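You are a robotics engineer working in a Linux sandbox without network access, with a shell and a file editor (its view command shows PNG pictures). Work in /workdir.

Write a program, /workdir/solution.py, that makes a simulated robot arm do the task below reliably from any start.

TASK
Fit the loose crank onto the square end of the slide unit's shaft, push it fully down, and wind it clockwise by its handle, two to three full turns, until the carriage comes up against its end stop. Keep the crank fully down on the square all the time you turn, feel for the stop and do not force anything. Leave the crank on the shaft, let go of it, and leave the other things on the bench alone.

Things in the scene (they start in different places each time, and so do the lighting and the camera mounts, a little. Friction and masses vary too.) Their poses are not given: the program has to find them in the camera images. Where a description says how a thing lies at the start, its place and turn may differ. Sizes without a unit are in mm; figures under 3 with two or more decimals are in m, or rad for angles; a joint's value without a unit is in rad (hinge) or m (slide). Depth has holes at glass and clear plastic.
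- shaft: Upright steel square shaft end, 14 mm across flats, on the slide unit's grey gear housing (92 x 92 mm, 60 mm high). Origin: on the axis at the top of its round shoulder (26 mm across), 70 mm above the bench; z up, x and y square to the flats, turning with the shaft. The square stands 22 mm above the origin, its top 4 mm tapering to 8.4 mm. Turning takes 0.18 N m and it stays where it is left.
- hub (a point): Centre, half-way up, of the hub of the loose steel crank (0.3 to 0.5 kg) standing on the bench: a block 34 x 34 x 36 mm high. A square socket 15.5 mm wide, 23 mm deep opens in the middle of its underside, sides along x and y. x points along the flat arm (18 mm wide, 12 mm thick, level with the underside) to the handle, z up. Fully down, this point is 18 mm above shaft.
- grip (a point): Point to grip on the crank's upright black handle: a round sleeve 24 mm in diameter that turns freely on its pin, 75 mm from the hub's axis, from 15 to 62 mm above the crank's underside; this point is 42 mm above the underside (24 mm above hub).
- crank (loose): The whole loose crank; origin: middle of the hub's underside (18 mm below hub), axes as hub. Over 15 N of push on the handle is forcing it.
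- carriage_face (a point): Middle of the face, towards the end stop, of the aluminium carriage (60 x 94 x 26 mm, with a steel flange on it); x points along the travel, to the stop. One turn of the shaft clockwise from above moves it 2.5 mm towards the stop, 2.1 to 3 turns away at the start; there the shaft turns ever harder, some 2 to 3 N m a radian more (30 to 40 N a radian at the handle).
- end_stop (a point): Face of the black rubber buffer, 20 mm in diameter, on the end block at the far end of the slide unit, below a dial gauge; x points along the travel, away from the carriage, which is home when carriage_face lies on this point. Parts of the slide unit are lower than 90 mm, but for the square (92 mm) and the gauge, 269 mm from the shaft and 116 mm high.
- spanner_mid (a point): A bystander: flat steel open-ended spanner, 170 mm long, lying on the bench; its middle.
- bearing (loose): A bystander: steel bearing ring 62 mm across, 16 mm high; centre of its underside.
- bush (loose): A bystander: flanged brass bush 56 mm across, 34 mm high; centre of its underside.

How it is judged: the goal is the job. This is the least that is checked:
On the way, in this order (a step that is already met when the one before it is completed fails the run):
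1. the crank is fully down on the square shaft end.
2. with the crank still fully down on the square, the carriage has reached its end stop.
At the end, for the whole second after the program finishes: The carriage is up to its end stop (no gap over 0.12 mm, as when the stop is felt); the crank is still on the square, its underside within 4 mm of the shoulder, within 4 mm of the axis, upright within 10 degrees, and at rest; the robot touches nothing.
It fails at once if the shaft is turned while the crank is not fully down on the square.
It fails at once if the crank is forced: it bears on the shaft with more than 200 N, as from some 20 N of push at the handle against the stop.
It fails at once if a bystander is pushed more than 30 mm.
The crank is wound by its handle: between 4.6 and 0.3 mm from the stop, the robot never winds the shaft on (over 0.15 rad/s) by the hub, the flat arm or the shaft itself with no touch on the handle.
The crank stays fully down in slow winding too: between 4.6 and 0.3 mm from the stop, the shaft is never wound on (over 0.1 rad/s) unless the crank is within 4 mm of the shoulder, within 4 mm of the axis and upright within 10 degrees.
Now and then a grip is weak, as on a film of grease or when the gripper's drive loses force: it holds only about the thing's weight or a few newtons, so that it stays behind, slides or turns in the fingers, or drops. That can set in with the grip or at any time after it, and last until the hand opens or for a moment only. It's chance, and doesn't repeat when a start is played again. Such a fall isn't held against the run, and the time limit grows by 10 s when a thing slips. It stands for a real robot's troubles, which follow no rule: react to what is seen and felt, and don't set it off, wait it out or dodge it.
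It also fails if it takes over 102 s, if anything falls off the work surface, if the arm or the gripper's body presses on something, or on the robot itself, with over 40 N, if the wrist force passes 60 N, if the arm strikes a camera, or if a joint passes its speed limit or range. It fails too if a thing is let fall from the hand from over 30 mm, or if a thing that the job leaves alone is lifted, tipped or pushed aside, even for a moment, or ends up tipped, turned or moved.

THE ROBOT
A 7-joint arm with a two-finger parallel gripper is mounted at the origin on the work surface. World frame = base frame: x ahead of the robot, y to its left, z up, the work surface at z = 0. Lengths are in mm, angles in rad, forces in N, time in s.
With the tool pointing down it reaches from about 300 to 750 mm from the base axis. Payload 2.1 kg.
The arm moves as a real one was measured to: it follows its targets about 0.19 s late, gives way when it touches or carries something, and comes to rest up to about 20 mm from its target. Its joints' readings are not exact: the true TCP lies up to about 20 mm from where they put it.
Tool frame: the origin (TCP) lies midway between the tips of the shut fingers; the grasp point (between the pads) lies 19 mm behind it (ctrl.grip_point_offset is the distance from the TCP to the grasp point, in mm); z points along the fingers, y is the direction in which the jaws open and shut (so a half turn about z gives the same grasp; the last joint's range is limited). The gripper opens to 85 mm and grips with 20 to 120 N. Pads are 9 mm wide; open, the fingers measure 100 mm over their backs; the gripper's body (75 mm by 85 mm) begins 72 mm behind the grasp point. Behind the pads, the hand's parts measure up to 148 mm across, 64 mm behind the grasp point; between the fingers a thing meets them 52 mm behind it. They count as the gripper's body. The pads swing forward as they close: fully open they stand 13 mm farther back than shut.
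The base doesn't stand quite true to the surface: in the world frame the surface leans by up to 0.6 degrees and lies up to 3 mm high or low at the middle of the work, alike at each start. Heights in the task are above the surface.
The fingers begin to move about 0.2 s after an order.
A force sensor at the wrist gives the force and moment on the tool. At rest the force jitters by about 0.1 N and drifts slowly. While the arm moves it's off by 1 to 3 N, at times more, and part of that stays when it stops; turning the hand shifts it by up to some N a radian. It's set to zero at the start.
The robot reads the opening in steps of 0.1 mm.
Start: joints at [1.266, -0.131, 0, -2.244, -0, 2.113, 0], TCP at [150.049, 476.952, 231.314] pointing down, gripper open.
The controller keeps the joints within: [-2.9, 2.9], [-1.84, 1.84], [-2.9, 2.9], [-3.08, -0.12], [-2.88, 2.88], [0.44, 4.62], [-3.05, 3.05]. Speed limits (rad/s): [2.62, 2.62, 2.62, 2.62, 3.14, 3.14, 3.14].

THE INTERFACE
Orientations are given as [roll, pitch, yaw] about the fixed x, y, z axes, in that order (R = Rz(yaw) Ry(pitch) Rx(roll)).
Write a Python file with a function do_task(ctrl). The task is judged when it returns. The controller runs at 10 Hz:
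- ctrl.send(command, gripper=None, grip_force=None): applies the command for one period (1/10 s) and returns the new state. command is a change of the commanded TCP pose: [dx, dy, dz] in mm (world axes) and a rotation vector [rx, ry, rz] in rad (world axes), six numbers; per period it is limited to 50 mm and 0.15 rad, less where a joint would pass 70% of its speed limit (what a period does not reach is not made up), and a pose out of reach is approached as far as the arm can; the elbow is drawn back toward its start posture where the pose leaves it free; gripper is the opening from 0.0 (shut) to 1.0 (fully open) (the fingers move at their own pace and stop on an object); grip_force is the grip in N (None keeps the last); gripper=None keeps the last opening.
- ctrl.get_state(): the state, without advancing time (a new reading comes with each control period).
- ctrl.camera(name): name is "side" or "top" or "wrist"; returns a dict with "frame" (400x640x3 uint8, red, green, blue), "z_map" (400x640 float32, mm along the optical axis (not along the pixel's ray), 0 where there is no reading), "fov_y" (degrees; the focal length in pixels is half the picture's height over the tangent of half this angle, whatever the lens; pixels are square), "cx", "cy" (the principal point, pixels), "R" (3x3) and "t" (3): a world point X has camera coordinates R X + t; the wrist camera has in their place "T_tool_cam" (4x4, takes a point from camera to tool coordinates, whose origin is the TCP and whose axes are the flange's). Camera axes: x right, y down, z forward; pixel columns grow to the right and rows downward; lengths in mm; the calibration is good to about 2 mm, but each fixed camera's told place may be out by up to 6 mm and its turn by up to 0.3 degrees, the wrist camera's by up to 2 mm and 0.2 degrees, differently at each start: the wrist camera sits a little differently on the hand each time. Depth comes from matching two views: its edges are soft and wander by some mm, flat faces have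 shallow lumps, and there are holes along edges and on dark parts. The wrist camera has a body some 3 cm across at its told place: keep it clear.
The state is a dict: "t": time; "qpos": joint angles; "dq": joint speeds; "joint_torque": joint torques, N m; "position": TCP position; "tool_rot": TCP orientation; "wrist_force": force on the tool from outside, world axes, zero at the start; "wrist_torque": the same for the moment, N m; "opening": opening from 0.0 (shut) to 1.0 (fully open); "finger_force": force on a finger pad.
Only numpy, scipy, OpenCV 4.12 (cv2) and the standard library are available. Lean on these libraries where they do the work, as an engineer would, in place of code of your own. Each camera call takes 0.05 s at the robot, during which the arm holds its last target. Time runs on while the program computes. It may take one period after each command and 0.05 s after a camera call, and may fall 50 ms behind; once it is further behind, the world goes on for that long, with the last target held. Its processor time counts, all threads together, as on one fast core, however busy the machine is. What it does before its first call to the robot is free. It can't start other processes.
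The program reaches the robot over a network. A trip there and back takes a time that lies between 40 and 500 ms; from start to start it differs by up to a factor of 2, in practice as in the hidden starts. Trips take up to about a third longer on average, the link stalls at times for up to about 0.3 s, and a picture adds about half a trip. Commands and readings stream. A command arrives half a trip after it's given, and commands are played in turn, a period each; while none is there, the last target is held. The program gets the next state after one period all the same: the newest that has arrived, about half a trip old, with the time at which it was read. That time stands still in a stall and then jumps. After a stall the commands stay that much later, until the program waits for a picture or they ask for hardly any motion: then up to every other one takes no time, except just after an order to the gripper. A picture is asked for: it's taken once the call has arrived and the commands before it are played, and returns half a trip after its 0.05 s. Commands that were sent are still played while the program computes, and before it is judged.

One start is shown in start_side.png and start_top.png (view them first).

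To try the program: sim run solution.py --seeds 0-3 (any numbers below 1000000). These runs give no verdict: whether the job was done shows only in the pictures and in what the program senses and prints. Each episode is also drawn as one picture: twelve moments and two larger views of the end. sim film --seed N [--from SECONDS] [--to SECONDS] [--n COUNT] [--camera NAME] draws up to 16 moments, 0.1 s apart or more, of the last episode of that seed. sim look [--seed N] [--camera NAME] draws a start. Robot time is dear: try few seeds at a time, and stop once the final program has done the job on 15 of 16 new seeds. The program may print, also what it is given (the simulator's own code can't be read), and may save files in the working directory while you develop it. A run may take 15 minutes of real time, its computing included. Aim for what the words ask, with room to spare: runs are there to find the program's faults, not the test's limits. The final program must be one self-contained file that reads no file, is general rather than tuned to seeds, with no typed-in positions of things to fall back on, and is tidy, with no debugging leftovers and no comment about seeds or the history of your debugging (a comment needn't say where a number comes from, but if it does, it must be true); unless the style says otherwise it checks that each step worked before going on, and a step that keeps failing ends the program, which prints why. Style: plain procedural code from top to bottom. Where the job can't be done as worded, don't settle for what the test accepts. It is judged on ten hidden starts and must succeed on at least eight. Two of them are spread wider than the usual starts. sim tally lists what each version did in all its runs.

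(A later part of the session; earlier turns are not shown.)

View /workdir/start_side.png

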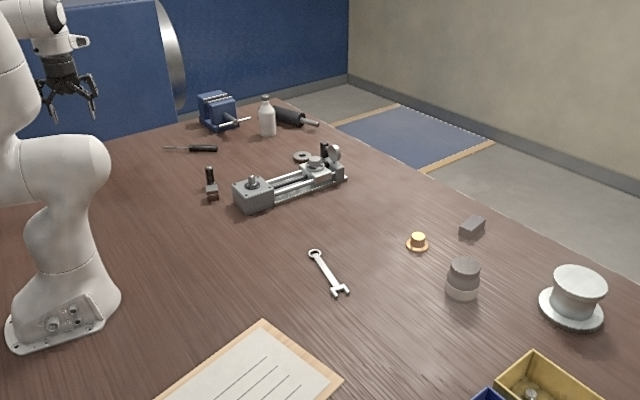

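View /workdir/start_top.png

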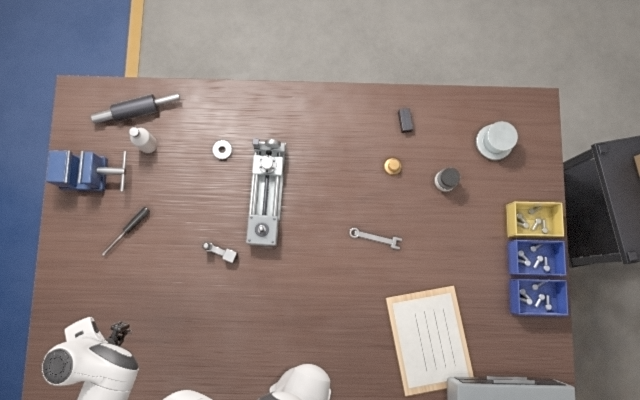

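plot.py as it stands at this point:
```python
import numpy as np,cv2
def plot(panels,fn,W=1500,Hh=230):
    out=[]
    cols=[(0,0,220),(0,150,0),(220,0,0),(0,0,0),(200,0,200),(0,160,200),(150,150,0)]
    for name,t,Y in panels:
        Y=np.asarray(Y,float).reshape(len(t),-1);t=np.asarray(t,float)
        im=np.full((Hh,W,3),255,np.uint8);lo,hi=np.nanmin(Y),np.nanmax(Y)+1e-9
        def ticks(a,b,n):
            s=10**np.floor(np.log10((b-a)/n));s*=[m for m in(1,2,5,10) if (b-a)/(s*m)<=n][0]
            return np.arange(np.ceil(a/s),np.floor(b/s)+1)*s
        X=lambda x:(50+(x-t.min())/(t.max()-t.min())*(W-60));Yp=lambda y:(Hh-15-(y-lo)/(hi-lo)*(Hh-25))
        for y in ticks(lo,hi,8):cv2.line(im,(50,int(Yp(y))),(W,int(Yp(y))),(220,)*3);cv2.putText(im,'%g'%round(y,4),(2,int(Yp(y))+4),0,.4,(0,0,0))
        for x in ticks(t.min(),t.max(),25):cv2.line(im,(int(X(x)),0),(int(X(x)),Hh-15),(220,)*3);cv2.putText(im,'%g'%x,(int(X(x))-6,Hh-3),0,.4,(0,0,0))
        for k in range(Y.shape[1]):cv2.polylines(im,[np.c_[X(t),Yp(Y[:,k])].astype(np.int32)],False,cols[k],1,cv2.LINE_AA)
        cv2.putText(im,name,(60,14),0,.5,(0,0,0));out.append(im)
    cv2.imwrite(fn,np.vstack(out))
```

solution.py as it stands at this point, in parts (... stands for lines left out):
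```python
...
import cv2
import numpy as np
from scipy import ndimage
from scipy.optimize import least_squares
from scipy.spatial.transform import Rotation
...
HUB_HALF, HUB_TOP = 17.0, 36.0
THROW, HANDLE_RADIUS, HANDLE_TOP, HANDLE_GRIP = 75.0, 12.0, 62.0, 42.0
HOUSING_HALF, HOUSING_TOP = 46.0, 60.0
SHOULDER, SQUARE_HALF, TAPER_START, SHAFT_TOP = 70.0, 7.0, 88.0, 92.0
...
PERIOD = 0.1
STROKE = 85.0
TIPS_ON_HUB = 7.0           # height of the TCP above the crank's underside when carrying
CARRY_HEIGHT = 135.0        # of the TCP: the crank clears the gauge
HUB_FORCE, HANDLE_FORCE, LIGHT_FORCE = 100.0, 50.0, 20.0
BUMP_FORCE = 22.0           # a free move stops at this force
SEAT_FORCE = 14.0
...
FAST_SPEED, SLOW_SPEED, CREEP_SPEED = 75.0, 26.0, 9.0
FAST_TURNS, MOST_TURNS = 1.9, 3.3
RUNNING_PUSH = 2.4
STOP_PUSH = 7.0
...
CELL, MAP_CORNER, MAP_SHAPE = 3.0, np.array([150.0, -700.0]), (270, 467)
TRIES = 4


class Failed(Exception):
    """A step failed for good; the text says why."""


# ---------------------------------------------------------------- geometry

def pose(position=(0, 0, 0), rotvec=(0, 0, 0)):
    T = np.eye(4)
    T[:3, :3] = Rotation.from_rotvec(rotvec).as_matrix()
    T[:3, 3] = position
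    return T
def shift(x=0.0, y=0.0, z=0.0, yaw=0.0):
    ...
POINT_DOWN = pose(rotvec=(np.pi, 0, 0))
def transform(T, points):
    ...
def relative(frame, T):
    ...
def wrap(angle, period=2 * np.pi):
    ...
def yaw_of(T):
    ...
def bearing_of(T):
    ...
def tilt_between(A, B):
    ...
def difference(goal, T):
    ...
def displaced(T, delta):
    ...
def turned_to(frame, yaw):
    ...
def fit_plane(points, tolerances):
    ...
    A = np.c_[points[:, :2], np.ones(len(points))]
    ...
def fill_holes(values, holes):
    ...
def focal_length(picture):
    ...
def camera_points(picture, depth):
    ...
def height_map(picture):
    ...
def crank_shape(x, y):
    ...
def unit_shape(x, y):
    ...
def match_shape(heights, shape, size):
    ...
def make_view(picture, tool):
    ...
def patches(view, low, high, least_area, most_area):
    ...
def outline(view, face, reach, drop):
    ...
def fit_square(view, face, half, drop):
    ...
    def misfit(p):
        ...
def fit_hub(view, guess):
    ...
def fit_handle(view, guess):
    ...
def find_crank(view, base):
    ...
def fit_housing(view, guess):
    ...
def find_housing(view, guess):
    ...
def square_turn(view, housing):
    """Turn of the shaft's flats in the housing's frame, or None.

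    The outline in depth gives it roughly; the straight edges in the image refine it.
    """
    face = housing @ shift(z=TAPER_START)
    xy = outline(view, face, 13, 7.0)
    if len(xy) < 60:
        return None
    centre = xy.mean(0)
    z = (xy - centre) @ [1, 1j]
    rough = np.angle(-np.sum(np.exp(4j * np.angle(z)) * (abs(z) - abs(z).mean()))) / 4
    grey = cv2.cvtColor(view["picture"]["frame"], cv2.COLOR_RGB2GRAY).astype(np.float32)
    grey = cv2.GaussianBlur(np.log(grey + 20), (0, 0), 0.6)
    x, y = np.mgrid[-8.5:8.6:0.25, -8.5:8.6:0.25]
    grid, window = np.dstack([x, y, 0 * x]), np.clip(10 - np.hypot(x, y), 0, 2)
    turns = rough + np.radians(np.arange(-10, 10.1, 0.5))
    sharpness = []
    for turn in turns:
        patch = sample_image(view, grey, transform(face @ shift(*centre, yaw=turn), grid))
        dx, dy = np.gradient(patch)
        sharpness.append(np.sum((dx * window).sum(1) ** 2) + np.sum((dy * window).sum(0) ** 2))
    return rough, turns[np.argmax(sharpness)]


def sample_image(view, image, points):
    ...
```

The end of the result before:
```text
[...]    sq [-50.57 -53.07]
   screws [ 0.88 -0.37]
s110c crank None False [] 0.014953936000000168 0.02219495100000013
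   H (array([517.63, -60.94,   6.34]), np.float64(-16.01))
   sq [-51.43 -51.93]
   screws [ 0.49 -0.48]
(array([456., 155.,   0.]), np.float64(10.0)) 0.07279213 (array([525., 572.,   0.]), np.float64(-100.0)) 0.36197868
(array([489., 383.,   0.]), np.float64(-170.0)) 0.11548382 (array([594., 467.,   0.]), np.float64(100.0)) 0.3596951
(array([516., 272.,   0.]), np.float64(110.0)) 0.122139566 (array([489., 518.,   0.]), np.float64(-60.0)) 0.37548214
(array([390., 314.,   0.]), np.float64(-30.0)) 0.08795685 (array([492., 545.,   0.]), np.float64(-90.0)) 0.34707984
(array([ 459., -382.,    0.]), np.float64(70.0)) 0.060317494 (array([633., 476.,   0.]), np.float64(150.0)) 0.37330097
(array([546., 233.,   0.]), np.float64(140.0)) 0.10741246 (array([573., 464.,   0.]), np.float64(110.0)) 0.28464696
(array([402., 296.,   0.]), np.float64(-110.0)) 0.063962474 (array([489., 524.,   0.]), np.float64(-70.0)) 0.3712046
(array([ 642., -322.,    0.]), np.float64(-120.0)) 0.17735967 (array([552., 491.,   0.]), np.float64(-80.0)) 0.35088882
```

```bash
cd /workdir; python3 - <<'E'
s=open('solution.py').read()
s=s.replace("    return rough, turns[np.argmax(sharpness)]","    return (rough + 2 * turns[np.argmax(sharpness)]) / 3")
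s=s.replace('''# ---------------------------------------------------------------- geometry''','''class Retry(Exception):
    """A step went wrong and is worth another try; the text says why."""


# ---------------------------------------------------------------- geometry''')
s+='''

# ---------------------------------------------------------------- moving

def tool_pose(arm):
    state = arm["state"]
    return pose(state["position"], Rotation.from_euler("xyz", state["tool_rot"]).as_rotvec())


def opening(arm):
    return arm["state"]["opening"] * STROKE


def force(arm):
    return arm["state"]["wrist_force"] - arm["zero"][:3]


def moment(arm):
    return arm["state"]["wrist_torque"] - arm["zero"][3:]


def step(arm, target=None, **grip):
    """One control period toward a target, corrected by the learnt offset of the arm."""
    if target is not None:
        arm["target"] = target
    delta = difference(displaced(arm["target"], arm["offset"]), arm["command"])
    delta /= max(1.0, np.linalg.norm(delta[:3]) / 49, np.linalg.norm(delta[3:]) / 0.148)
    arm["command"] = displaced(arm["command"], delta)
    arm["state"] = arm["ctrl"].send(delta, **grip)
    if arm["held_width"] and abs(opening(arm) - arm["held_width"]) > 1.5:
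        arm["held_width"] = None
        raise Retry("it slipped in the fingers")


def wait_still(arm):
    """Wait until fresh readings show the arm at rest."""
    for count in range(15):
        before, time = tool_pose(arm), arm["state"]["t"]
        step(arm)
        moved = difference(tool_pose(arm), before)
        if (count >= 3 and arm["state"]["t"] > time and np.linalg.norm(moved[:3]) < 0.4
                and np.linalg.norm(moved[3:]) < 0.003):
            return


def zero_force(arm):
    readings = []
    for _ in range(3):
        step(arm)
        readings.append(np.r_[arm["state"]["wrist_force"], arm["state"]["wrist_torque"]])
    arm["zero"] = np.mean(readings, axis=0)


def halt(arm):
    """Drop the motion that the arm has not made yet."""
    step(arm, tool_pose(arm))


def move(arm, goal, speed=330.0):
    """Move smoothly, swinging round the base, and stop on touching something."""
    start, force_before = arm["target"], force(arm)
    swing = wrap(bearing_of(goal) - bearing_of(start))
    twist = wrap(yaw_of(goal) - bearing_of(goal)) - wrap(yaw_of(start) - bearing_of(start))
    unswung = shift(yaw=-swing) @ goal @ shift(yaw=twist)
    rest = difference(unswung, start)
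    distance = np.linalg.norm(goal[:3, 3] - start[:3, 3])
    turn = max(abs(swing), abs(twist), abs(swing + twist))
    duration = max(distance / speed, turn / 0.9, np.sqrt(distance) / 16, 0.2)
    count = int(np.ceil(duration / PERIOD))
    for u in np.arange(1, count + 1) / count:
        u = u * u * (3 - 2 * u)
        step(arm, shift(yaw=u * swing) @ displaced(start, u * rest) @ shift(yaw=-u * twist))
        if np.linalg.norm(force(arm) - force_before) > BUMP_FORCE:
            halt(arm)
            raise Retry("the hand ran into something")
    arm["target"] = goal


def settle(arm, tolerance):
    """Learn the offset that brings the arm, with its friction and sag, onto its target."""
    for _ in range(4):
        step(arm)
    force_before = force(arm)
    for _ in range(20):
        error = difference(arm["target"], tool_pose(arm))
        if np.linalg.norm(error[:3]) < tolerance and np.linalg.norm(error[3:]) < 0.012 * tolerance:
            return
        if np.linalg.norm(force(arm) - force_before) > BUMP_FORCE / 2:
            halt(arm)
            raise Retry("the hand ran into something")
        learn_offset(arm, 0.17 * error)
        step(arm)


def learn_offset(arm, change):
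    limit = np.array([25, 25, 25, 0.05, 0.05, 0.05])
    arm["offset"] = np.clip(arm["offset"] + change, -limit, limit)


def raised(T, height):
    return shift(z=height) @ T


def rise_to(arm, height):
    if arm["target"][2, 3] < height:
        move(arm, raised(arm["target"], height - arm["target"][2, 3]), 200)


def set_fingers(arm, width, grip_force=None):
    """Drive the fingers to a width and wait until they stop."""
    arm["held_width"] = None
    step(arm, gripper=width / STROKE, grip_force=grip_force)
    for count in range(25):
        before, time = opening(arm), arm["state"]["t"]
        step(arm)
        if count >= 6 and arm["state"]["t"] > time and abs(opening(arm) - before) < 0.15:
            return


def grasp(arm, width, grip_force):
    set_fingers(arm, 0, grip_force)
    if abs(opening(arm) - width) > 2.5:
        raise Retry(f"the fingers closed to {opening(arm):.1f} mm, not {width:.0f} mm")
    arm["held_width"] = opening(arm)


def look(arm):
    wait_still(arm)
    picture = arm["ctrl"].camera("wrist")
    arm["state"] = arm["ctrl"].get_state()
    return make_view(picture, tool_pose(arm))


def report(arm, text):
    print(f"{arm['state']['t']:5.1f} s  {text}")


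# ---------------------------------------------------------------- fitting the crank

def hand_on(part):
    """The hand pointing down on a part, x along or against it, whichever twists the wrist less."""
    twist = wrap(yaw_of(part) - bearing_of(part), np.pi)
    return turned_to(part, bearing_of(part) + twist) @ POINT_DOWN


def levelled(view, T, height):
    """The same place and turn, but upright at a height above the bench."""
    flat = relative(view["bench"], T)
    return view["bench"] @ shift(flat[0, 3], flat[1, 3], height, yaw_of(flat))


def survey(arm):
    """Rough poses of the crank and the slide unit from the top camera."""
    heights = height_map(arm["ctrl"].camera("top"))
    crank, crank_misfit = match_shape(heights, crank_shape, 112)
    unit, unit_misfit = match_shape(heights, unit_shape, 270)
    report(arm, f"crank at {crank[:2, 3]} ({crank_misfit:.2f}), shaft at {unit[:2, 3]} ({unit_misfit:.2f})")
    return crank, unit


def locate_crank(arm, guess):
    """Look at the crank on the bench from above."""
    hand = hand_on(guess)
    step(arm, gripper=1.0)
    for ahead, height in ((25, 145), (45, 190)):
        move(arm, raised(hand @ shift(x=ahead), height - hand[2, 3]))
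        view = look(arm)
        crank = find_crank(view, 0)
        if crank is not None:
            return levelled(view, crank, 0)
    return None


def check_hold(view, held):
    """The crank's pose in the hand as seen now; it must be close to what it was."""
    crank = fit_hub(view, view["tool"] @ held)
    if crank is None:
        raise Retry("the hub is not where it was in the fingers")
    now = relative(view["tool"], crank)
    print("   hold", now[:3, 3].round(1), np.degrees(difference(now, held)[3:]).round(1))
    if tilt_between(now, held) > np.radians(4) or abs(now[2, 3] - held[2, 3]) > 4:
        raise Retry("the crank has moved in the fingers")
    return now


def pick_up(arm, crank):
    """Take the crank by its hub and lift it; returns its pose in the hand."""
    hand = hand_on(crank @ shift(z=TIPS_ON_HUB))
    step(arm, gripper=64 / STROKE)
    move(arm, raised(hand, 50))
    move(arm, hand, 90)
    settle(arm, 2.0)
    grasp(arm, 2 * HUB_HALF, HUB_FORCE)
    held = relative(tool_pose(arm), crank)
    move(arm, raised(hand, 22), 80)
    return check_hold(look(arm), held)


def view_shaft(arm, guess, yaw, height, held):
    """Look at the shaft from beside the held crank; returns the housing and the square's turn."""
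    for side in (42, -42):
        hand = shift(*guess[:2, 3], height, yaw) @ POINT_DOWN @ shift(52, side)
        move(arm, hand)
        view = look(arm)
        check_hold(view, held)
        housing = find_housing(view, guess)
        turn = None if housing is None else square_turn(view, housing)
        if turn is not None:
            print("   shaft", housing[:3, 3].round(1), np.degrees([yaw_of(housing), turn]).round(1))
            return housing, turn
    raise Retry("the shaft is not in sight")


def line_up(arm, unit, held):
    """Bring the socket over the square; returns the crank's seated pose and its pose in the hand."""
    rise_to(arm, CARRY_HEIGHT + 10)
    yaw = bearing_of(unit) + wrap(yaw_of(arm["target"]) - bearing_of(arm["target"]))
    housing, first = view_shaft(arm, unit, yaw, CARRY_HEIGHT + 10, held)
    yaw += wrap(yaw_of(housing) + first - yaw, np.pi / 2)
    housing, second = view_shaft(arm, housing, yaw, housing[2, 3] + SHAFT_TOP + 24, held)
    turn = second + wrap(first - second, np.pi / 2) / 3
    crank_yaw = yaw_of(arm["target"] @ held) - yaw_of(housing)
    seat = shift(z=SHOULDER, yaw=crank_yaw + wrap(turn - crank_yaw, np.pi / 2))
    hover = seat @ shift(z=SHAFT_TOP - SHOULDER + 9)
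    move(arm, housing @ hover @ np.linalg.inv(held), 100)
    settle(arm, 2.0)
    view = look(arm)
    held = check_hold(view, held)
    closer = fit_housing(view, housing)
    print("   closer", closer is not None and relative(housing, closer)[:3, 3].round(1))
    if closer is not None and np.linalg.norm(closer[:2, 3] - housing[:2, 3]) < 6:
        housing = closer
    move(arm, housing @ hover @ np.linalg.inv(held))
    settle(arm, 1.0)
    return housing @ seat, held


def press_down(arm, goal):
    """Lower the hand toward a goal, yielding to what it feels; returns the height left to go."""
    zero_force(arm)
    up = goal[:3, 2] * -1
    pressed = 0
    for _ in range(70):
        error = difference(goal, tool_pose(arm))
        left, push = -error[:3] @ up, force(arm) @ up
        sideways, twist = force(arm) - push * up, moment(arm) @ up
        pressed = pressed + 1 if push > 0.7 * SEAT_FORCE else 0
        if pressed >= (3 if left < 2.5 else 12) or left < -6:
            break
        if left > SHAFT_TOP - SHOULDER - 3 and np.linalg.norm(force(arm)) < 1.5:
            learn_offset(arm, 0.15 * np.r_[error[:3] + left * up, error[3:]])
        down = 1.3 * np.clip(1 - push / SEAT_FORCE, -1, 1)
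        yielding = np.r_[np.clip(0.08 * sideways, -0.6, 0.6) - down * up,
                         np.clip(0.05 * twist, -0.008, 0.008) * up]
        step(arm, displaced(arm["target"], yielding))
    return left


def unload(arm):
    """Yield until the hand presses on nothing, so that it doesn't jump when it lets go."""
    for _ in range(12):
        if np.linalg.norm(force(arm)) < 5:
            return
        step(arm, displaced(arm["target"], np.r_[np.clip(0.1 * force(arm), -1.5, 1.5), 0, 0, 0]))


def fit_crank(arm, crank, unit):
    """Carry the crank from the bench onto the square; returns its seated pose."""
    held = pick_up(arm, crank)
    for _ in range(3):
        seat, held = line_up(arm, unit, held)
        left = press_down(arm, seat @ np.linalg.inv(held))
        report(arm, f"pressed on, {left:.1f} mm above the shoulder")
        unload(arm)
        if left < 10:
            set_fingers(arm, 60)
            return seat
    raise Retry("the socket does not go onto the square")


# ---------------------------------------------------------------- winding

def inspect_crank(arm, seat):
    """Look down on the crank on the shaft; returns its pose and its height above the shoulder."""
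    rise_to(arm, seat[2, 3] + HANDLE_TOP + 30)
    step(arm, gripper=1.0)
    for ahead, height in ((45, 105), (65, 135)):
        hand = turned_to(seat, yaw_of(arm["target"])) @ shift(x=ahead, z=height) @ POINT_DOWN
        move(arm, hand)
        view = look(arm)
        crank = find_crank(view, SHOULDER)
        if crank is not None:
            gap = relative(view["bench"], crank)[2, 3] - SHOULDER
            print("   seated", gap, np.degrees(tilt_between(crank, view["bench"])))
            return levelled(view, crank, SHOULDER), gap
    raise Retry("the crank is not in sight on the shaft")


def take_handle(arm, crank):
    """Grip the handle; returns the frame, on the shaft's axis, that the hand circles in."""
    hand_yaw = yaw_of(arm["target"])
    top = crank @ shift(x=THROW, z=HANDLE_TOP)
    move(arm, turned_to(top, hand_yaw) @ shift(z=22) @ POINT_DOWN)
    view = look(arm)
    seen = fit_handle(view, top[:3, 3])
    if seen is None:
        raise Retry("the handle is not in sight")
    print("   handle", (seen - top[:3, 3]).round(1))
    top[:3, 3] = seen
    tips = HANDLE_GRIP - arm["ctrl"].grip_point_offset
    hand = turned_to(levelled(view, top, SHOULDER + tips), hand_yaw) @ POINT_DOWN
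    step(arm, gripper=56 / STROKE)
    move(arm, hand, 90)
    settle(arm, 1.0)
    zero_force(arm)
    grasp(arm, 2 * HANDLE_RADIUS, HANDLE_FORCE)
    centre = crank.copy()
    centre[:3, 3] = hand[:3, 3] - THROW * crank[:3, 0]
    return centre


def wind(arm, centre, progress):
    """Wind clockwise until the stop is felt. progress["turned"] counts the turn made so far."""
    grip = relative(centre @ shift(x=THROW), arm["target"])
    turned_before = progress["turned"]
    give = np.zeros(3)                      # how far the circle has yielded to the crank
    angle = actual = speed = 0.0            # clockwise from where the handle was gripped
    pushes, felt = [], 0
    while felt < 3:
        hand = relative(centre, tool_pose(arm))[:3, 3]
        actual += wrap(-np.arctan2(hand[1], hand[0]) - actual)
        progress["turned"] = turned_before + actual
        progress["yaw"] = yaw_of(centre) - actual
        turns = progress["turned"] / (2 * np.pi)
        outward = np.array([np.cos(actual), -np.sin(actual), 0.0])
        forward = np.array([-np.sin(actual), -np.cos(actual), 0.0])
        load = force(arm) @ centre[:3, :3]
        pushes.append(-load @ forward)
        push = np.mean(pushes[-2:])
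        arm.setdefault("log", []).append((arm["state"]["t"], turns, push, load @ outward, load[2], *give, speed, hand[2], np.hypot(*hand[:2])))
        if turns > MOST_TURNS:
            raise Failed(f"no stop was felt in {turns:.1f} turns")
        felt = felt + 1 if push > STOP_PUSH else 0
        wanted = FAST_SPEED if turned_before + angle < 2 * np.pi * FAST_TURNS else SLOW_SPEED
        if push > STOP_PUSH:
            speed = 0.0
        elif push > RUNNING_PUSH + 2 and turns > FAST_TURNS:
            speed = CREEP_SPEED
        else:
            speed += np.clip(wanted - speed, -12, 8)
        angle += speed * PERIOD / THROW
        give += np.clip(0.1 * (load @ outward), -0.6, 0.6) * outward
        give[2] += np.clip(0.08 * (load[2] - 2.0), -0.5, 0.5)
        give = np.clip(give, -8, 8)
        step(arm, centre @ shift(*give) @ shift(THROW * np.cos(angle), -THROW * np.sin(angle)) @ grip)
    report(arm, f"stop felt after {turns:.2f} turns")
    for _ in range(4):
        step(arm)
        print("   ", -force(arm) @ centre[:3, :3] @ forward)
    for _ in range(20):
        if -force(arm) @ centre[:3, :3] @ forward < RUNNING_PUSH + 1:
            break
        angle -= 1.5 / THROW
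        step(arm, centre @ shift(*give) @ shift(THROW * np.cos(angle), -THROW * np.sin(angle)) @ grip)


def do_task(ctrl):
    arm = {"ctrl": ctrl, "state": ctrl.get_state(), "offset": np.zeros(6), "zero": np.zeros(6),
           "held_width": None}
    arm["target"] = arm["command"] = tool_pose(arm)
    ctrl.arm = arm
    try:
        guess, unit = survey(arm)
        crank = locate_crank(arm, guess)
        seat = fit_crank(arm, crank, unit)
        crank, gap = inspect_crank(arm, seat)
        centre = take_handle(arm, crank)
        report(arm, "winding")
        wind(arm, centre, {"turned": 0.0})
        set_fingers(arm, 56)
        inspect_crank(arm, seat)
    except (Failed, Retry) as why:
        report(arm, f"giving up: {why}")
'''
open('solution.py','w').write(s)
E
cat > wrap.py <<'E'

import pickle,traceback,sys
_task=do_task
class _C:
    def __init__(s,c): s.c=c;s.L=[];s.P=[];s.grip_point_offset=c.grip_point_offset;s.arm=None
    def get_state(s): return s.c.get_state()
    def send(s,d,**k):
        st=s.c.send(d,**k);f=sys._getframe(1);a=f.f_locals['arm'];s.arm=a
        names=[]
        while f and f.f_code.co_name!='do_task': names.append(f.f_code.co_name);f=f.f_back
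        s.L.append(dict(st,target=a['target'].copy(),offset=a['offset'].copy(),zero=a['zero'].copy(),fn=names));return st
    def camera(s,n):
        p=s.c.camera(n);s.P.append((n,p,s.c.get_state()));return p
def do_task(ctrl):
    c=_C(ctrl)
    try: _task(c)
    except Exception: print(traceback.format_exc())
    key='%04d'%(abs(c.P[0][1]['t'][0]*1000)%10000);print('log',key)
    pickle.dump((c.L,c.P,c.arm.get('log')),open('d/r%s.pkl'%key,'wb'))
E
cat > go.sh <<'E'
cat solution.py wrap.py > dev.py; sim run dev.py --seeds $1
E
cat > pl.py <<'E'
import pickle,sys,numpy as np,cv2
from solution import *
from plot import plot
L,P,W=pickle.load(open('d/r%s.pkl'%sys.argv[1],'rb'))
t0,t1=(float(sys.argv[2]),float(sys.argv[3])) if len(sys.argv)>2 else (0,999)
last=None
for l in L:
    n=l['fn'][-2:][::-1]
    n=[x for x in n if x!='step']
    if n!=last: print('%.1f'%l['t'],'/'.join(n),end='; ');last=n
L=[l for l in L if t0<=l['t']<=t1]
g=lambda k:np.array([l[k] for l in L]);t=g('t')
E=np.array([difference(tool_pose({'state':l}),l['target']) for l in L])
pan=[('z,open',t,np.c_[g('position')[:,2],g('opening')*85]),('err',t,np.clip(E[:,:3],-12,12)),('rot err',t,np.clip(np.degrees(E[:,3:]),-3,3)),('F',t,g('wrist_force')-g('zero')[:,:3]),('M',t,g('wrist_torque')-g('zero')[:,3:])]
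if W:
    W=np.array(W);pan+=[('push,radial,z',W[:,0],W[:,2:5]),('give xyz, hand z, r-75',W[:,0],np.c_[W[:,5:8],W[:,9],W[:,10]-75])]
plot(pan,'a.png',Hh=200)
ims=[p['frame'][...,::-1] for n,p,s in P if t0<=s['t']<=t1]
while len(ims)%3 or not ims: ims.append(np.zeros((400,640,3),np.uint8))
cv2.imwrite('b.png',np.vstack([np.hstack(ims[i:i+3]) for i in range(0,len(ims),3)]))
E
sh go.sh 0-1
```

```text
seed 0: ran (9.69 s, 0.89 s of it while the program computed)
  peaks (forces smoothed over 0.04 s; joint_speed as a share of its limit): {'wrist_N': 6.97, 'joint_speed': 0.43}
  printed:
      0.0 s  crank at [516. 272.] (0.12), shaft at [513. -49.] (0.06)
      8.3 s  giving up: the fingers closed to 30.4 mm, not 34 mm
    log 1087
seed 1: ran (8.58 s, 0.88 s of it while the program computed)
  peaks (forces smoothed over 0.04 s; joint_speed as a share of its limit): {'wrist_N': 8.03, 'joint_speed': 0.22}
  printed:
      0.0 s  crank at [456. 155.] (0.07), shaft at [528.   8.] (0.09)
      7.2 s  giving up: the fingers closed to 30.7 mm, not 34 mm
    log 6648
seed 0 drawn, picture: /workdir/pics/film_12_0.png
seed 1 drawn, picture: /workdir/pics/film_12_1.png
2 run
```

```bash
cd /workdir; python3 -c "
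import pickle
L,P,W=pickle.load(open('d/r1087.pkl','rb'))
for l in L[-16:]:print(l['t'],round(l['opening']*85,1),round(l['finger_force'],1),l['wrist_force'].round(1),l['position'].round(1))"
sed -i 's/if abs(opening(arm) - width) > 2.5:/if not width - 6 < opening(arm) < width + 2:/' solution.py; sh go.sh 0-1
```

```text
6.7667 64.0 0.0 [-0.5 -0.1 -0. ] [522.4 270.1  15.1]
6.875 64.0 0.0 [-0.6 -0.   0. ] [522.5 269.9  15.1]
6.975 64.0 0.0 [-0.6  0.2  0. ] [522.6 269.6  15.1]
7.075 64.0 0.0 [-0.5  0.1  0. ] [522.8 269.4  15.2]
7.175 64.0 0.0 [-0.7  0.3 -0.1] [523.1 269.2  15.5]
7.2667 64.0 0.0 [-0.7  0.2 -0.2] [523.2 269.   15.7]
7.3667 64.0 0.0 [-0.5  0.2 -0.1] [523.2 268.7  16. ]
7.475 64.0 0.0 [-0.3  0.  -0.3] [522.8 268.3  16.2]
7.575 64.0 0.0 [-0.3  0.2 -0.1] [522.3 268.   16.4]
7.675 64.0 0.0 [-0.4  0.1 -0.1] [521.8 267.6  16.5]
7.7667 64.0 0.0 [-0.3  0.1 -0.1] [521.3 267.4  16.7]
7.875 53.1 0.0 [-0.2  0.3 -0.4] [521.1 267.3  16.8]
7.975 38.2 0.0 [-0.4  0.1 -0.3] [521.  267.2  16.9]
8.075 30.4 100.4 [ 0.2  0.7 -3.1] [520.4 267.   17.9]
8.1667 30.4 100.8 [ 0.1  0.4 -0.6] [519.9 266.7  17.5]
8.275 30.4 100.9 [ 0.2  0.5 -0.3] [519.9 266.7  17.5]
seed 0: ran (64.1 s, 1.11 s of it while the program computed)
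  peaks (forces smoothed over 0.04 s; joint_speed as a share of its limit): {'wrist_N': 10.59, 'joint_speed': 0.43}
  printed:
      0.0 s  crank at [516. 272.] (0.12), shaft at [513. -49.] (0.06)
       hold [ 1.2 -1.4  8. ] [-0.1 -0.4 -0.5]
       hold [ 1.2 -1.5  7.9] [ 0.1  0.1 -1.1]
       shaft [517.8 -60.8   6.7] [-16.2 -35.2]
       hold [ 1.  -1.5  8. ] [ 0.1 -0.1 -0.4]
       shaft [516.8 -61.9   6.1] [-16.3 -33.9]
       hold [ 1.1 -1.6  8. ] [-0.   0.  -0.9]
       closer [-1.7  0.9  1.1]
     24.1 s  pressed on, -0.1 mm above the shoulder
       seated 1.106791093185251 5.396577801647642
       handle [ 3.4  2.7 -4.7]
     33.8 s  winding
     57.4 s  stop felt after 2.47 turns
        8.521765992871575
        8.657206839110538
        8.599617821956555
        8.473615141915042
       seated 0.21201336156673278 0.5819209622154019
    log 1087
seed 1: ran (56.72 s, 1.06 s of it while the program computed)
  peaks (forces smoothed over 0.04 s; joint_speed as a share of its limit): {'wrist_N': 14.25, 'joint_speed': 0.21}
  printed:
      0.0 s  crank at [456. 155.] (0.07), shaft at [528.   8.] (0.09)
       hold [-3.6  0.3  5.1] [ 0.3 -0.2 -0.8]
       hold [-5.4  0.4  6.6] [-0.2 -3.4  1.1]
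       shaft [540.7  -9.9   6.1] [ 15.8 -37.4]
       hold [-5.3  0.2  6.6] [-0.1 -3.1  0.5]
       shaft [539.6 -10.5   5.6] [ 16.  -36.1]
       hold [-5.2  0.2  6.6] [-0.  -3.1  1. ]
       closer [1.2 3.2 1.5]
     21.2 s  pressed on, 0.4 mm above the shoulder
       seated 1.1252963796431885 5.532228740796746
       handle [ 3.  -1.7 -5. ]
     30.9 s  winding
     50.1 s  stop felt after 2.21 turns
        8.623573639851628
        8.400413775843814
        8.383208326474767
        8.366101388498466
       seated 0.34729702436557375 0.927759996856834
    log 6648
seed 0 drawn, picture: /workdir/pics/film_14_0.png
seed 1 drawn, picture: /workdir/pics/film_14_1.png
2 run
```

```bash
cd /workdir; python3 pl.py 6648
```

View /workdir/a.png

View /workdir/b.png

View /workdir/pics/film_14_1.png

```text
1.0 locate_crank; 1.1 locate_crank/move; 2.6 locate_crank/look; 3.5 fit_crank/pick_up; 8.0 fit_crank/line_up; 15.4 fit_crank/press_down; 21.3 fit_crank/unload; 22.5 fit_crank/set_fingers; 23.3 inspect_crank/rise_to; 24.0 inspect_crank; 24.1 inspect_crank/move; 24.6 inspect_crank/look; 25.4 take_handle/move; 25.8 take_handle/look; 26.7 take_handle; 26.8 take_handle/move; 27.6 take_handle/settle; 29.9 take_handle/zero_force; 30.2 take_handle/grasp; 31.1 wind; 52.4 set_fingers; 53.1 inspect_crank/rise_to; 53.7 inspect_crank; 53.9 inspect_crank/move; 54.4 inspect_crank/look;
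```

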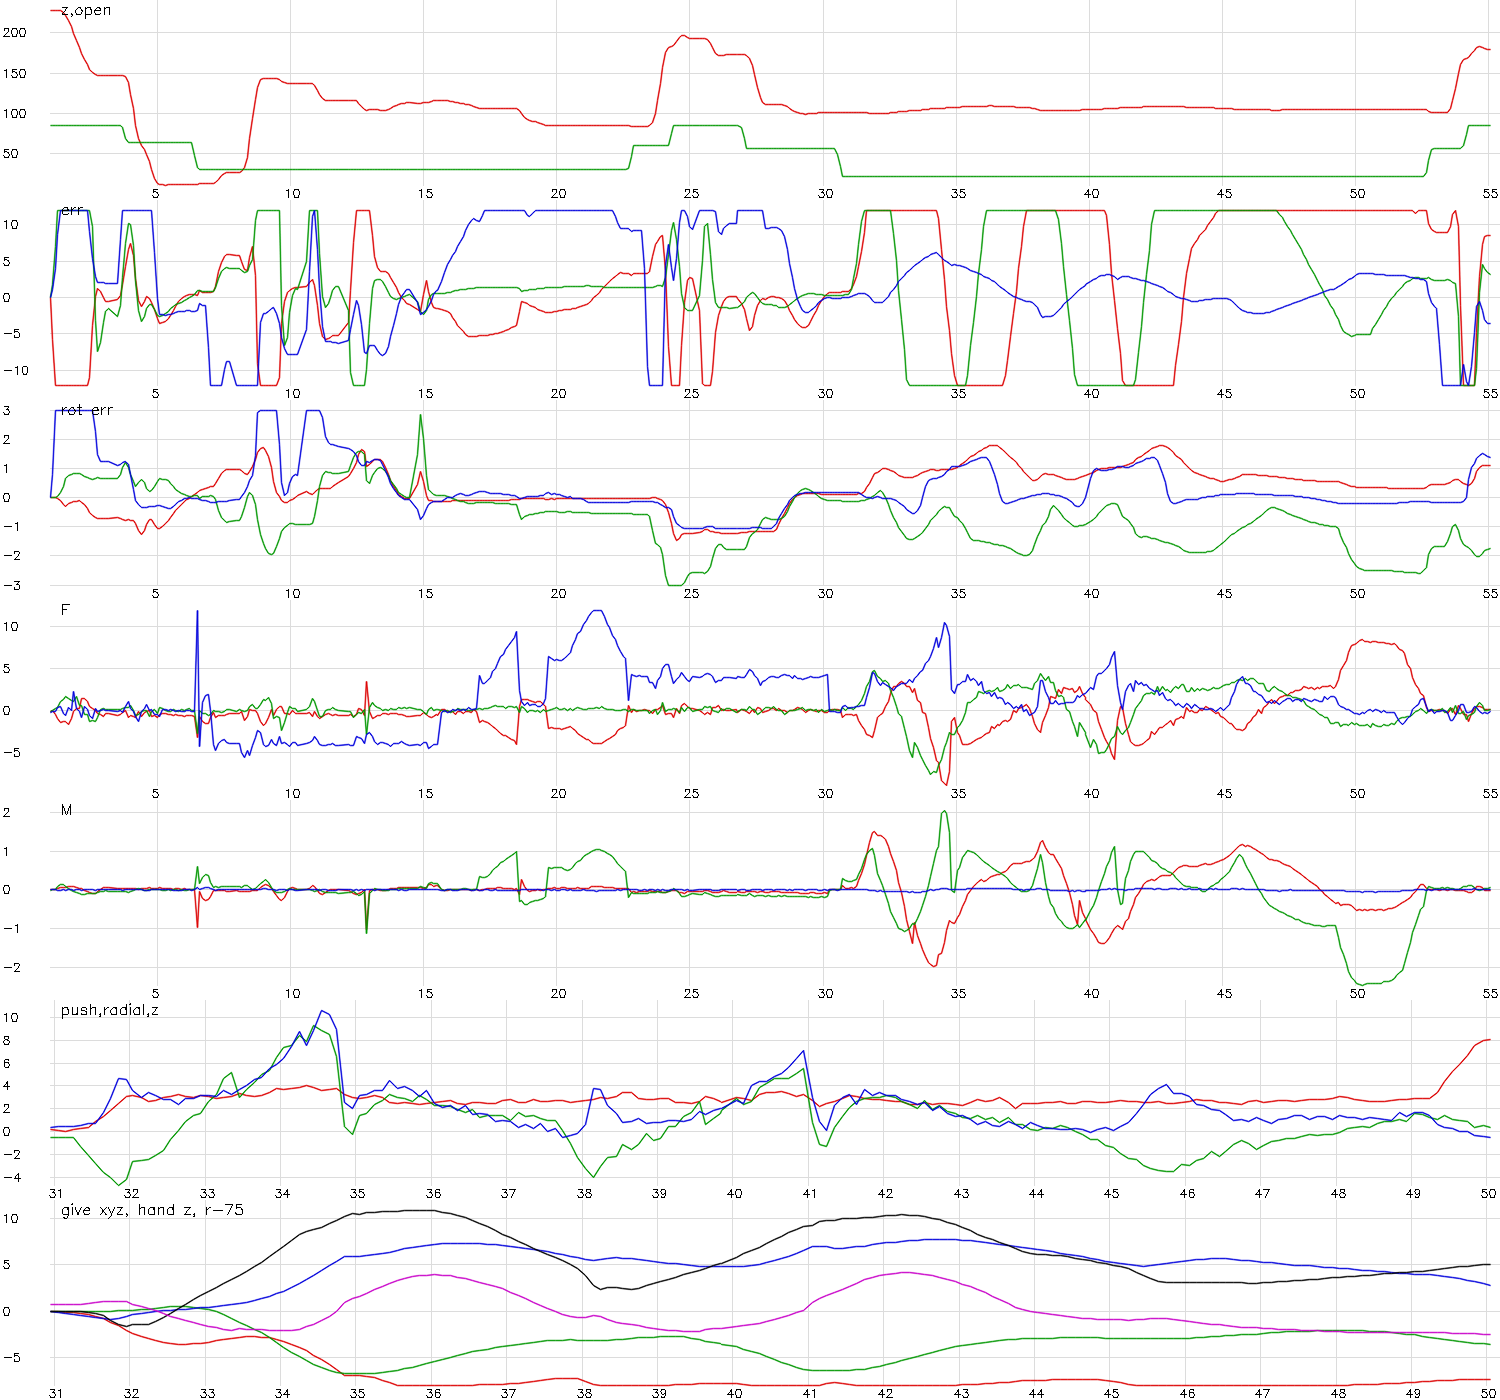

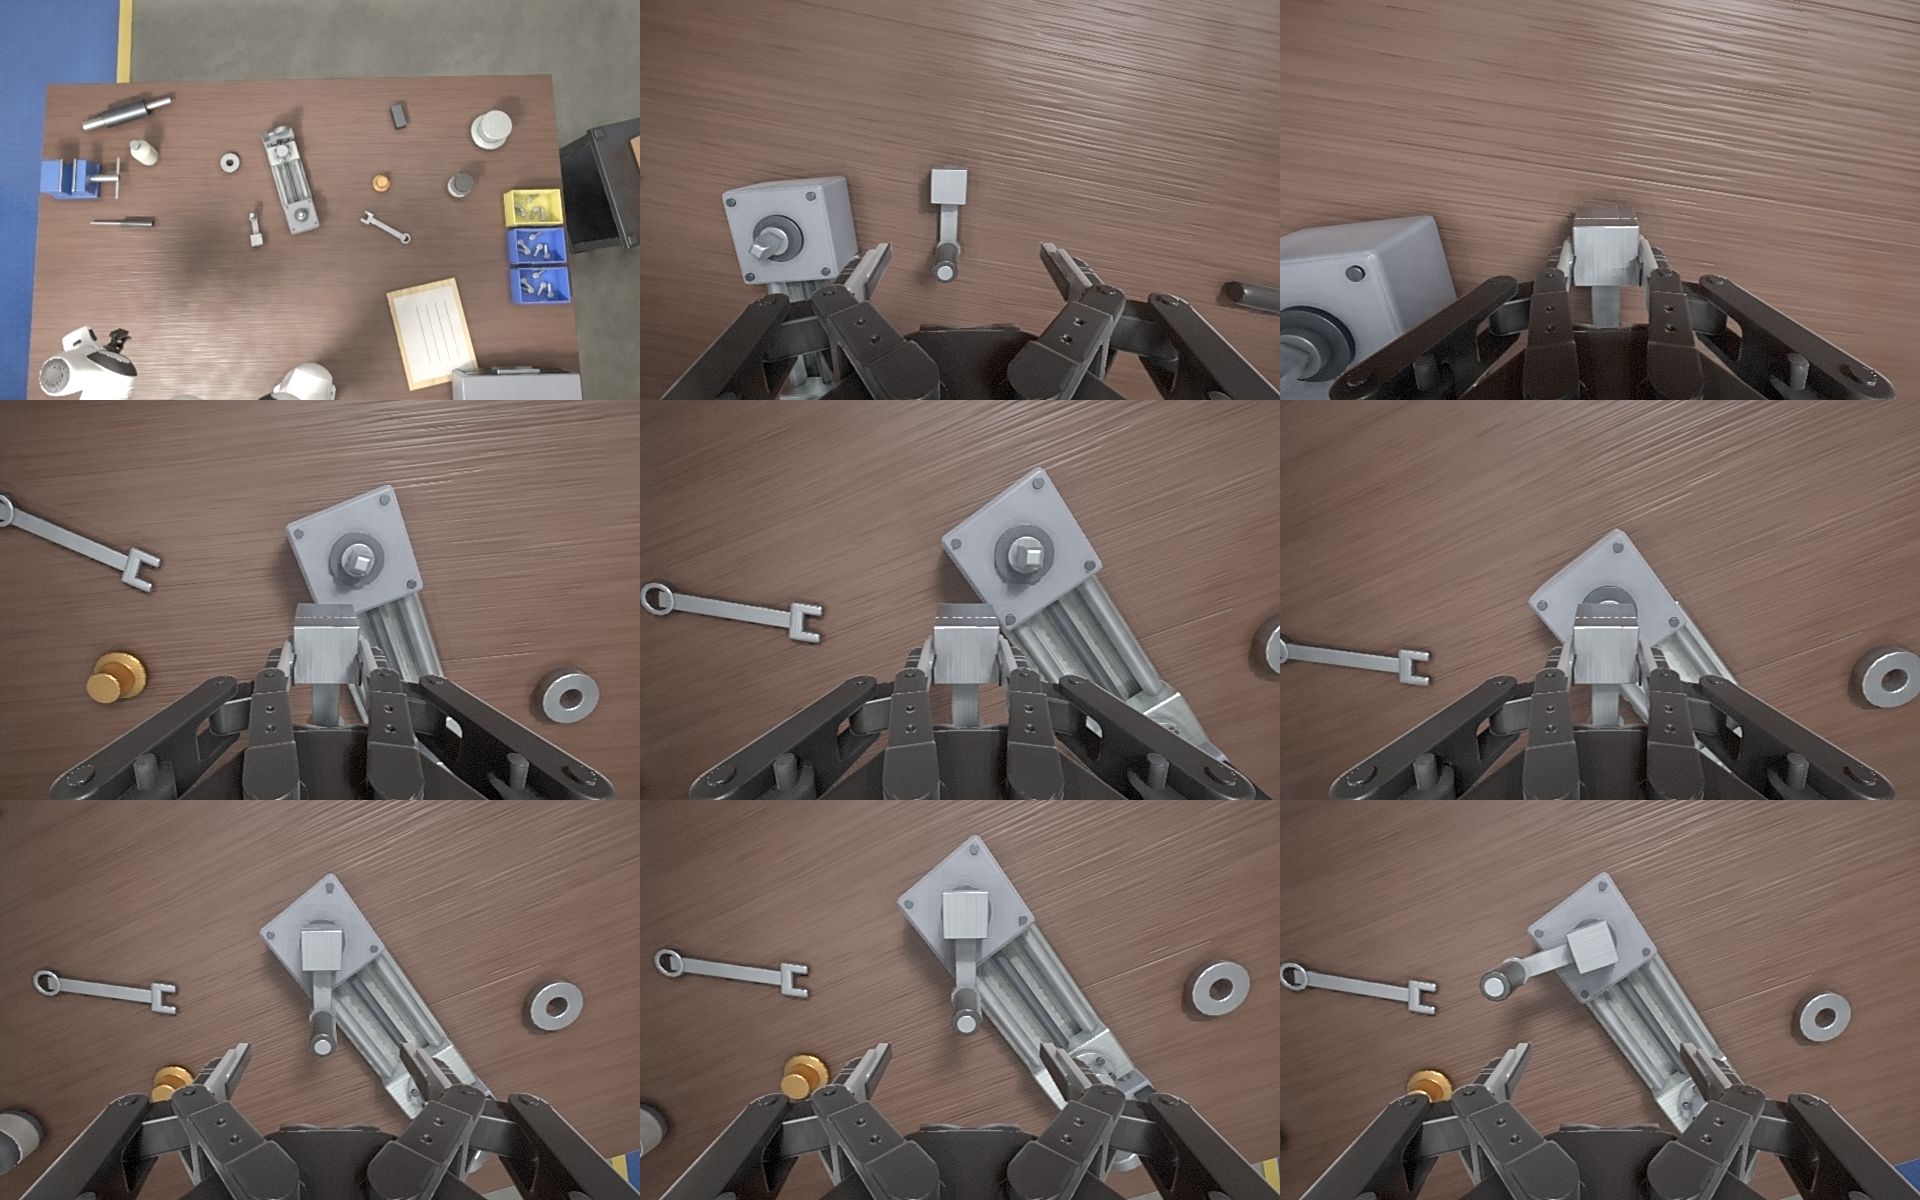

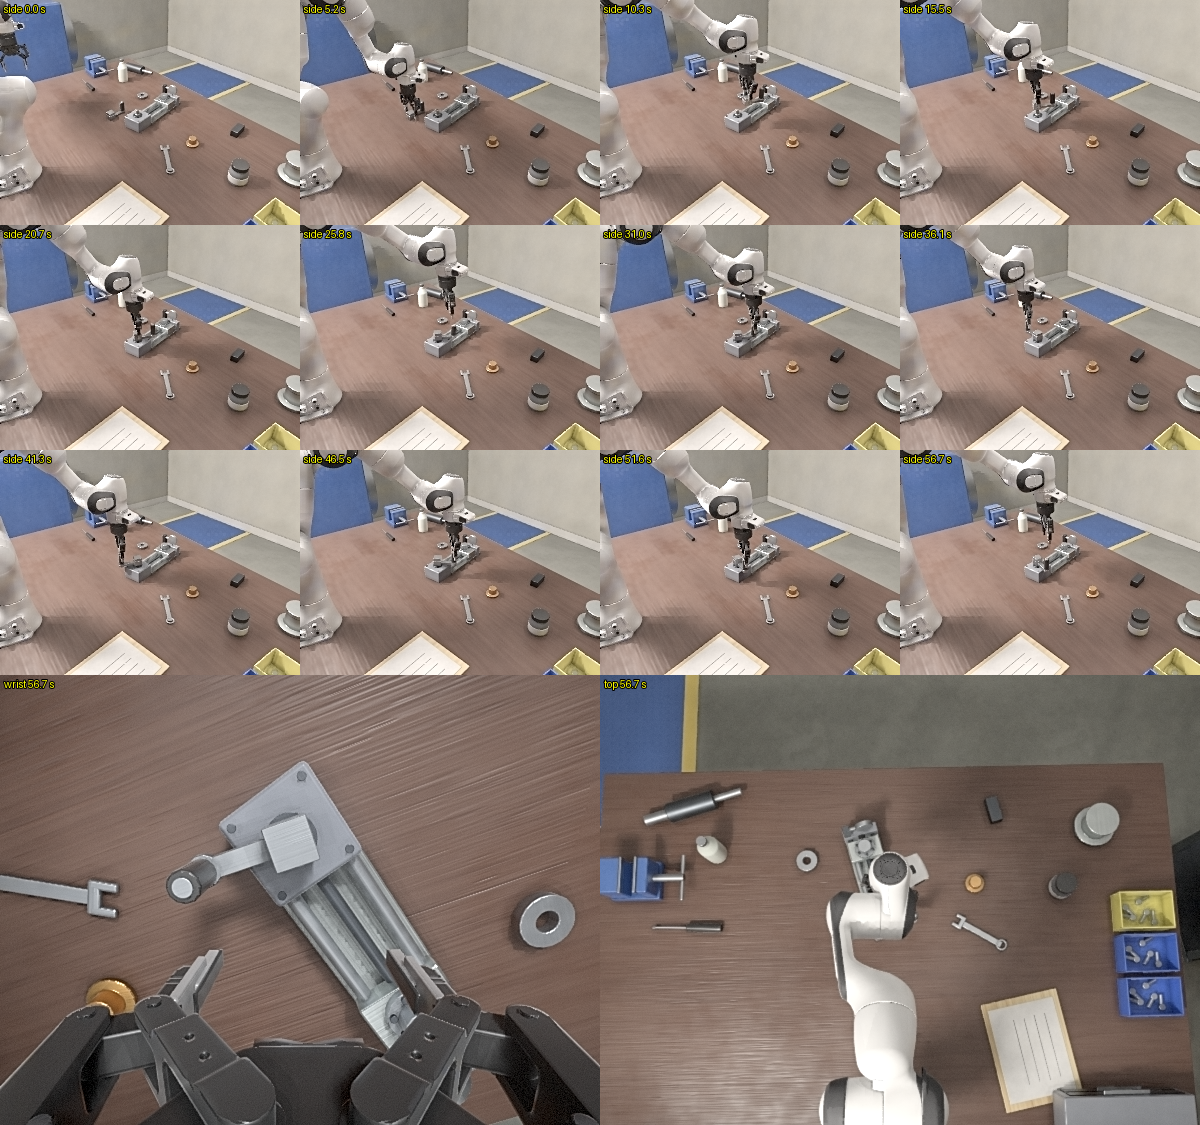

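```bash
cd /workdir; cat > mom.py <<'E'
import pickle,sys,numpy as np
from solution import *
from plot import plot
np.set_printoptions(precision=2,suppress=True,linewidth=160)
def fk(q):
    T=np.eye(4)
    for a,d,al,t in zip([0,0,0,82.5,-82.5,0,88],[333,0,316,0,384,0,0],np.array([0,-1,1,1,-1,1,1])*np.pi/2,q):
        T=T@pose((a,0,0),(al,0,0))@shift(z=d,yaw=t)
    return T@shift(z=107)
pan=[]
for k in sys.argv[1:]:
    L,P,W=pickle.load(open('d/r%s.pkl'%k,'rb'))
    print(relative(tool_pose({'state':L[0]}),fk(L[0]['qpos']))[:3,3])
    print([(round(l['t'],1),round(l['finger_force'])) for a,l in zip(L,L[1:]) if abs(a['finger_force']-l['finger_force'])>4])
    w=[l for l in L if 'wind' in l['fn']];g=lambda k:np.array([l[k] for l in w])
    F=g('wrist_force')-g('zero')[:,:3];M=g('wrist_torque')-g('zero')[:,3:];p=g('position')
    c=least_squares(lambda c:np.hypot(*(p[:,:2]-c).T)-75,p[:,:2].mean(0)).x
    zs=np.array([tool_pose({'state':l})[:3,2] for l in w])
    D=-relative(tool_pose({'state':L[0]}),fk(L[0]['qpos']))[2,3]
    r=(np.c_[p[:,:2]-c,np.full(len(p),14.)]-zs*D)/1000
    Ms=M+np.cross(r,F);Mg=M+np.cross(-zs*(D-19)/1000,F)
    pan+=[('M about shaft',g('t'),Ms),('M about grip',g('t'),Mg),('bearing',g('t'),2*abs(Ms[:,2])/.014+2*np.hypot(*Ms[:,:2].T)/.018)]
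plot(pan,'a.png',Hh=180)
E
python3 mom.py 6648 1087
```

View /workdir/a.png

```text
[  -0.      0.   -191.43]
[(6.5, 13), (6.6, 99), (22.7, 52), (22.8, 0), (30.7, 49), (52.6, 0)]
[  -0.      0.   -191.43]
[(8.1, 100), (26.0, 0), (33.5, 49), (60.0, 0)]
```

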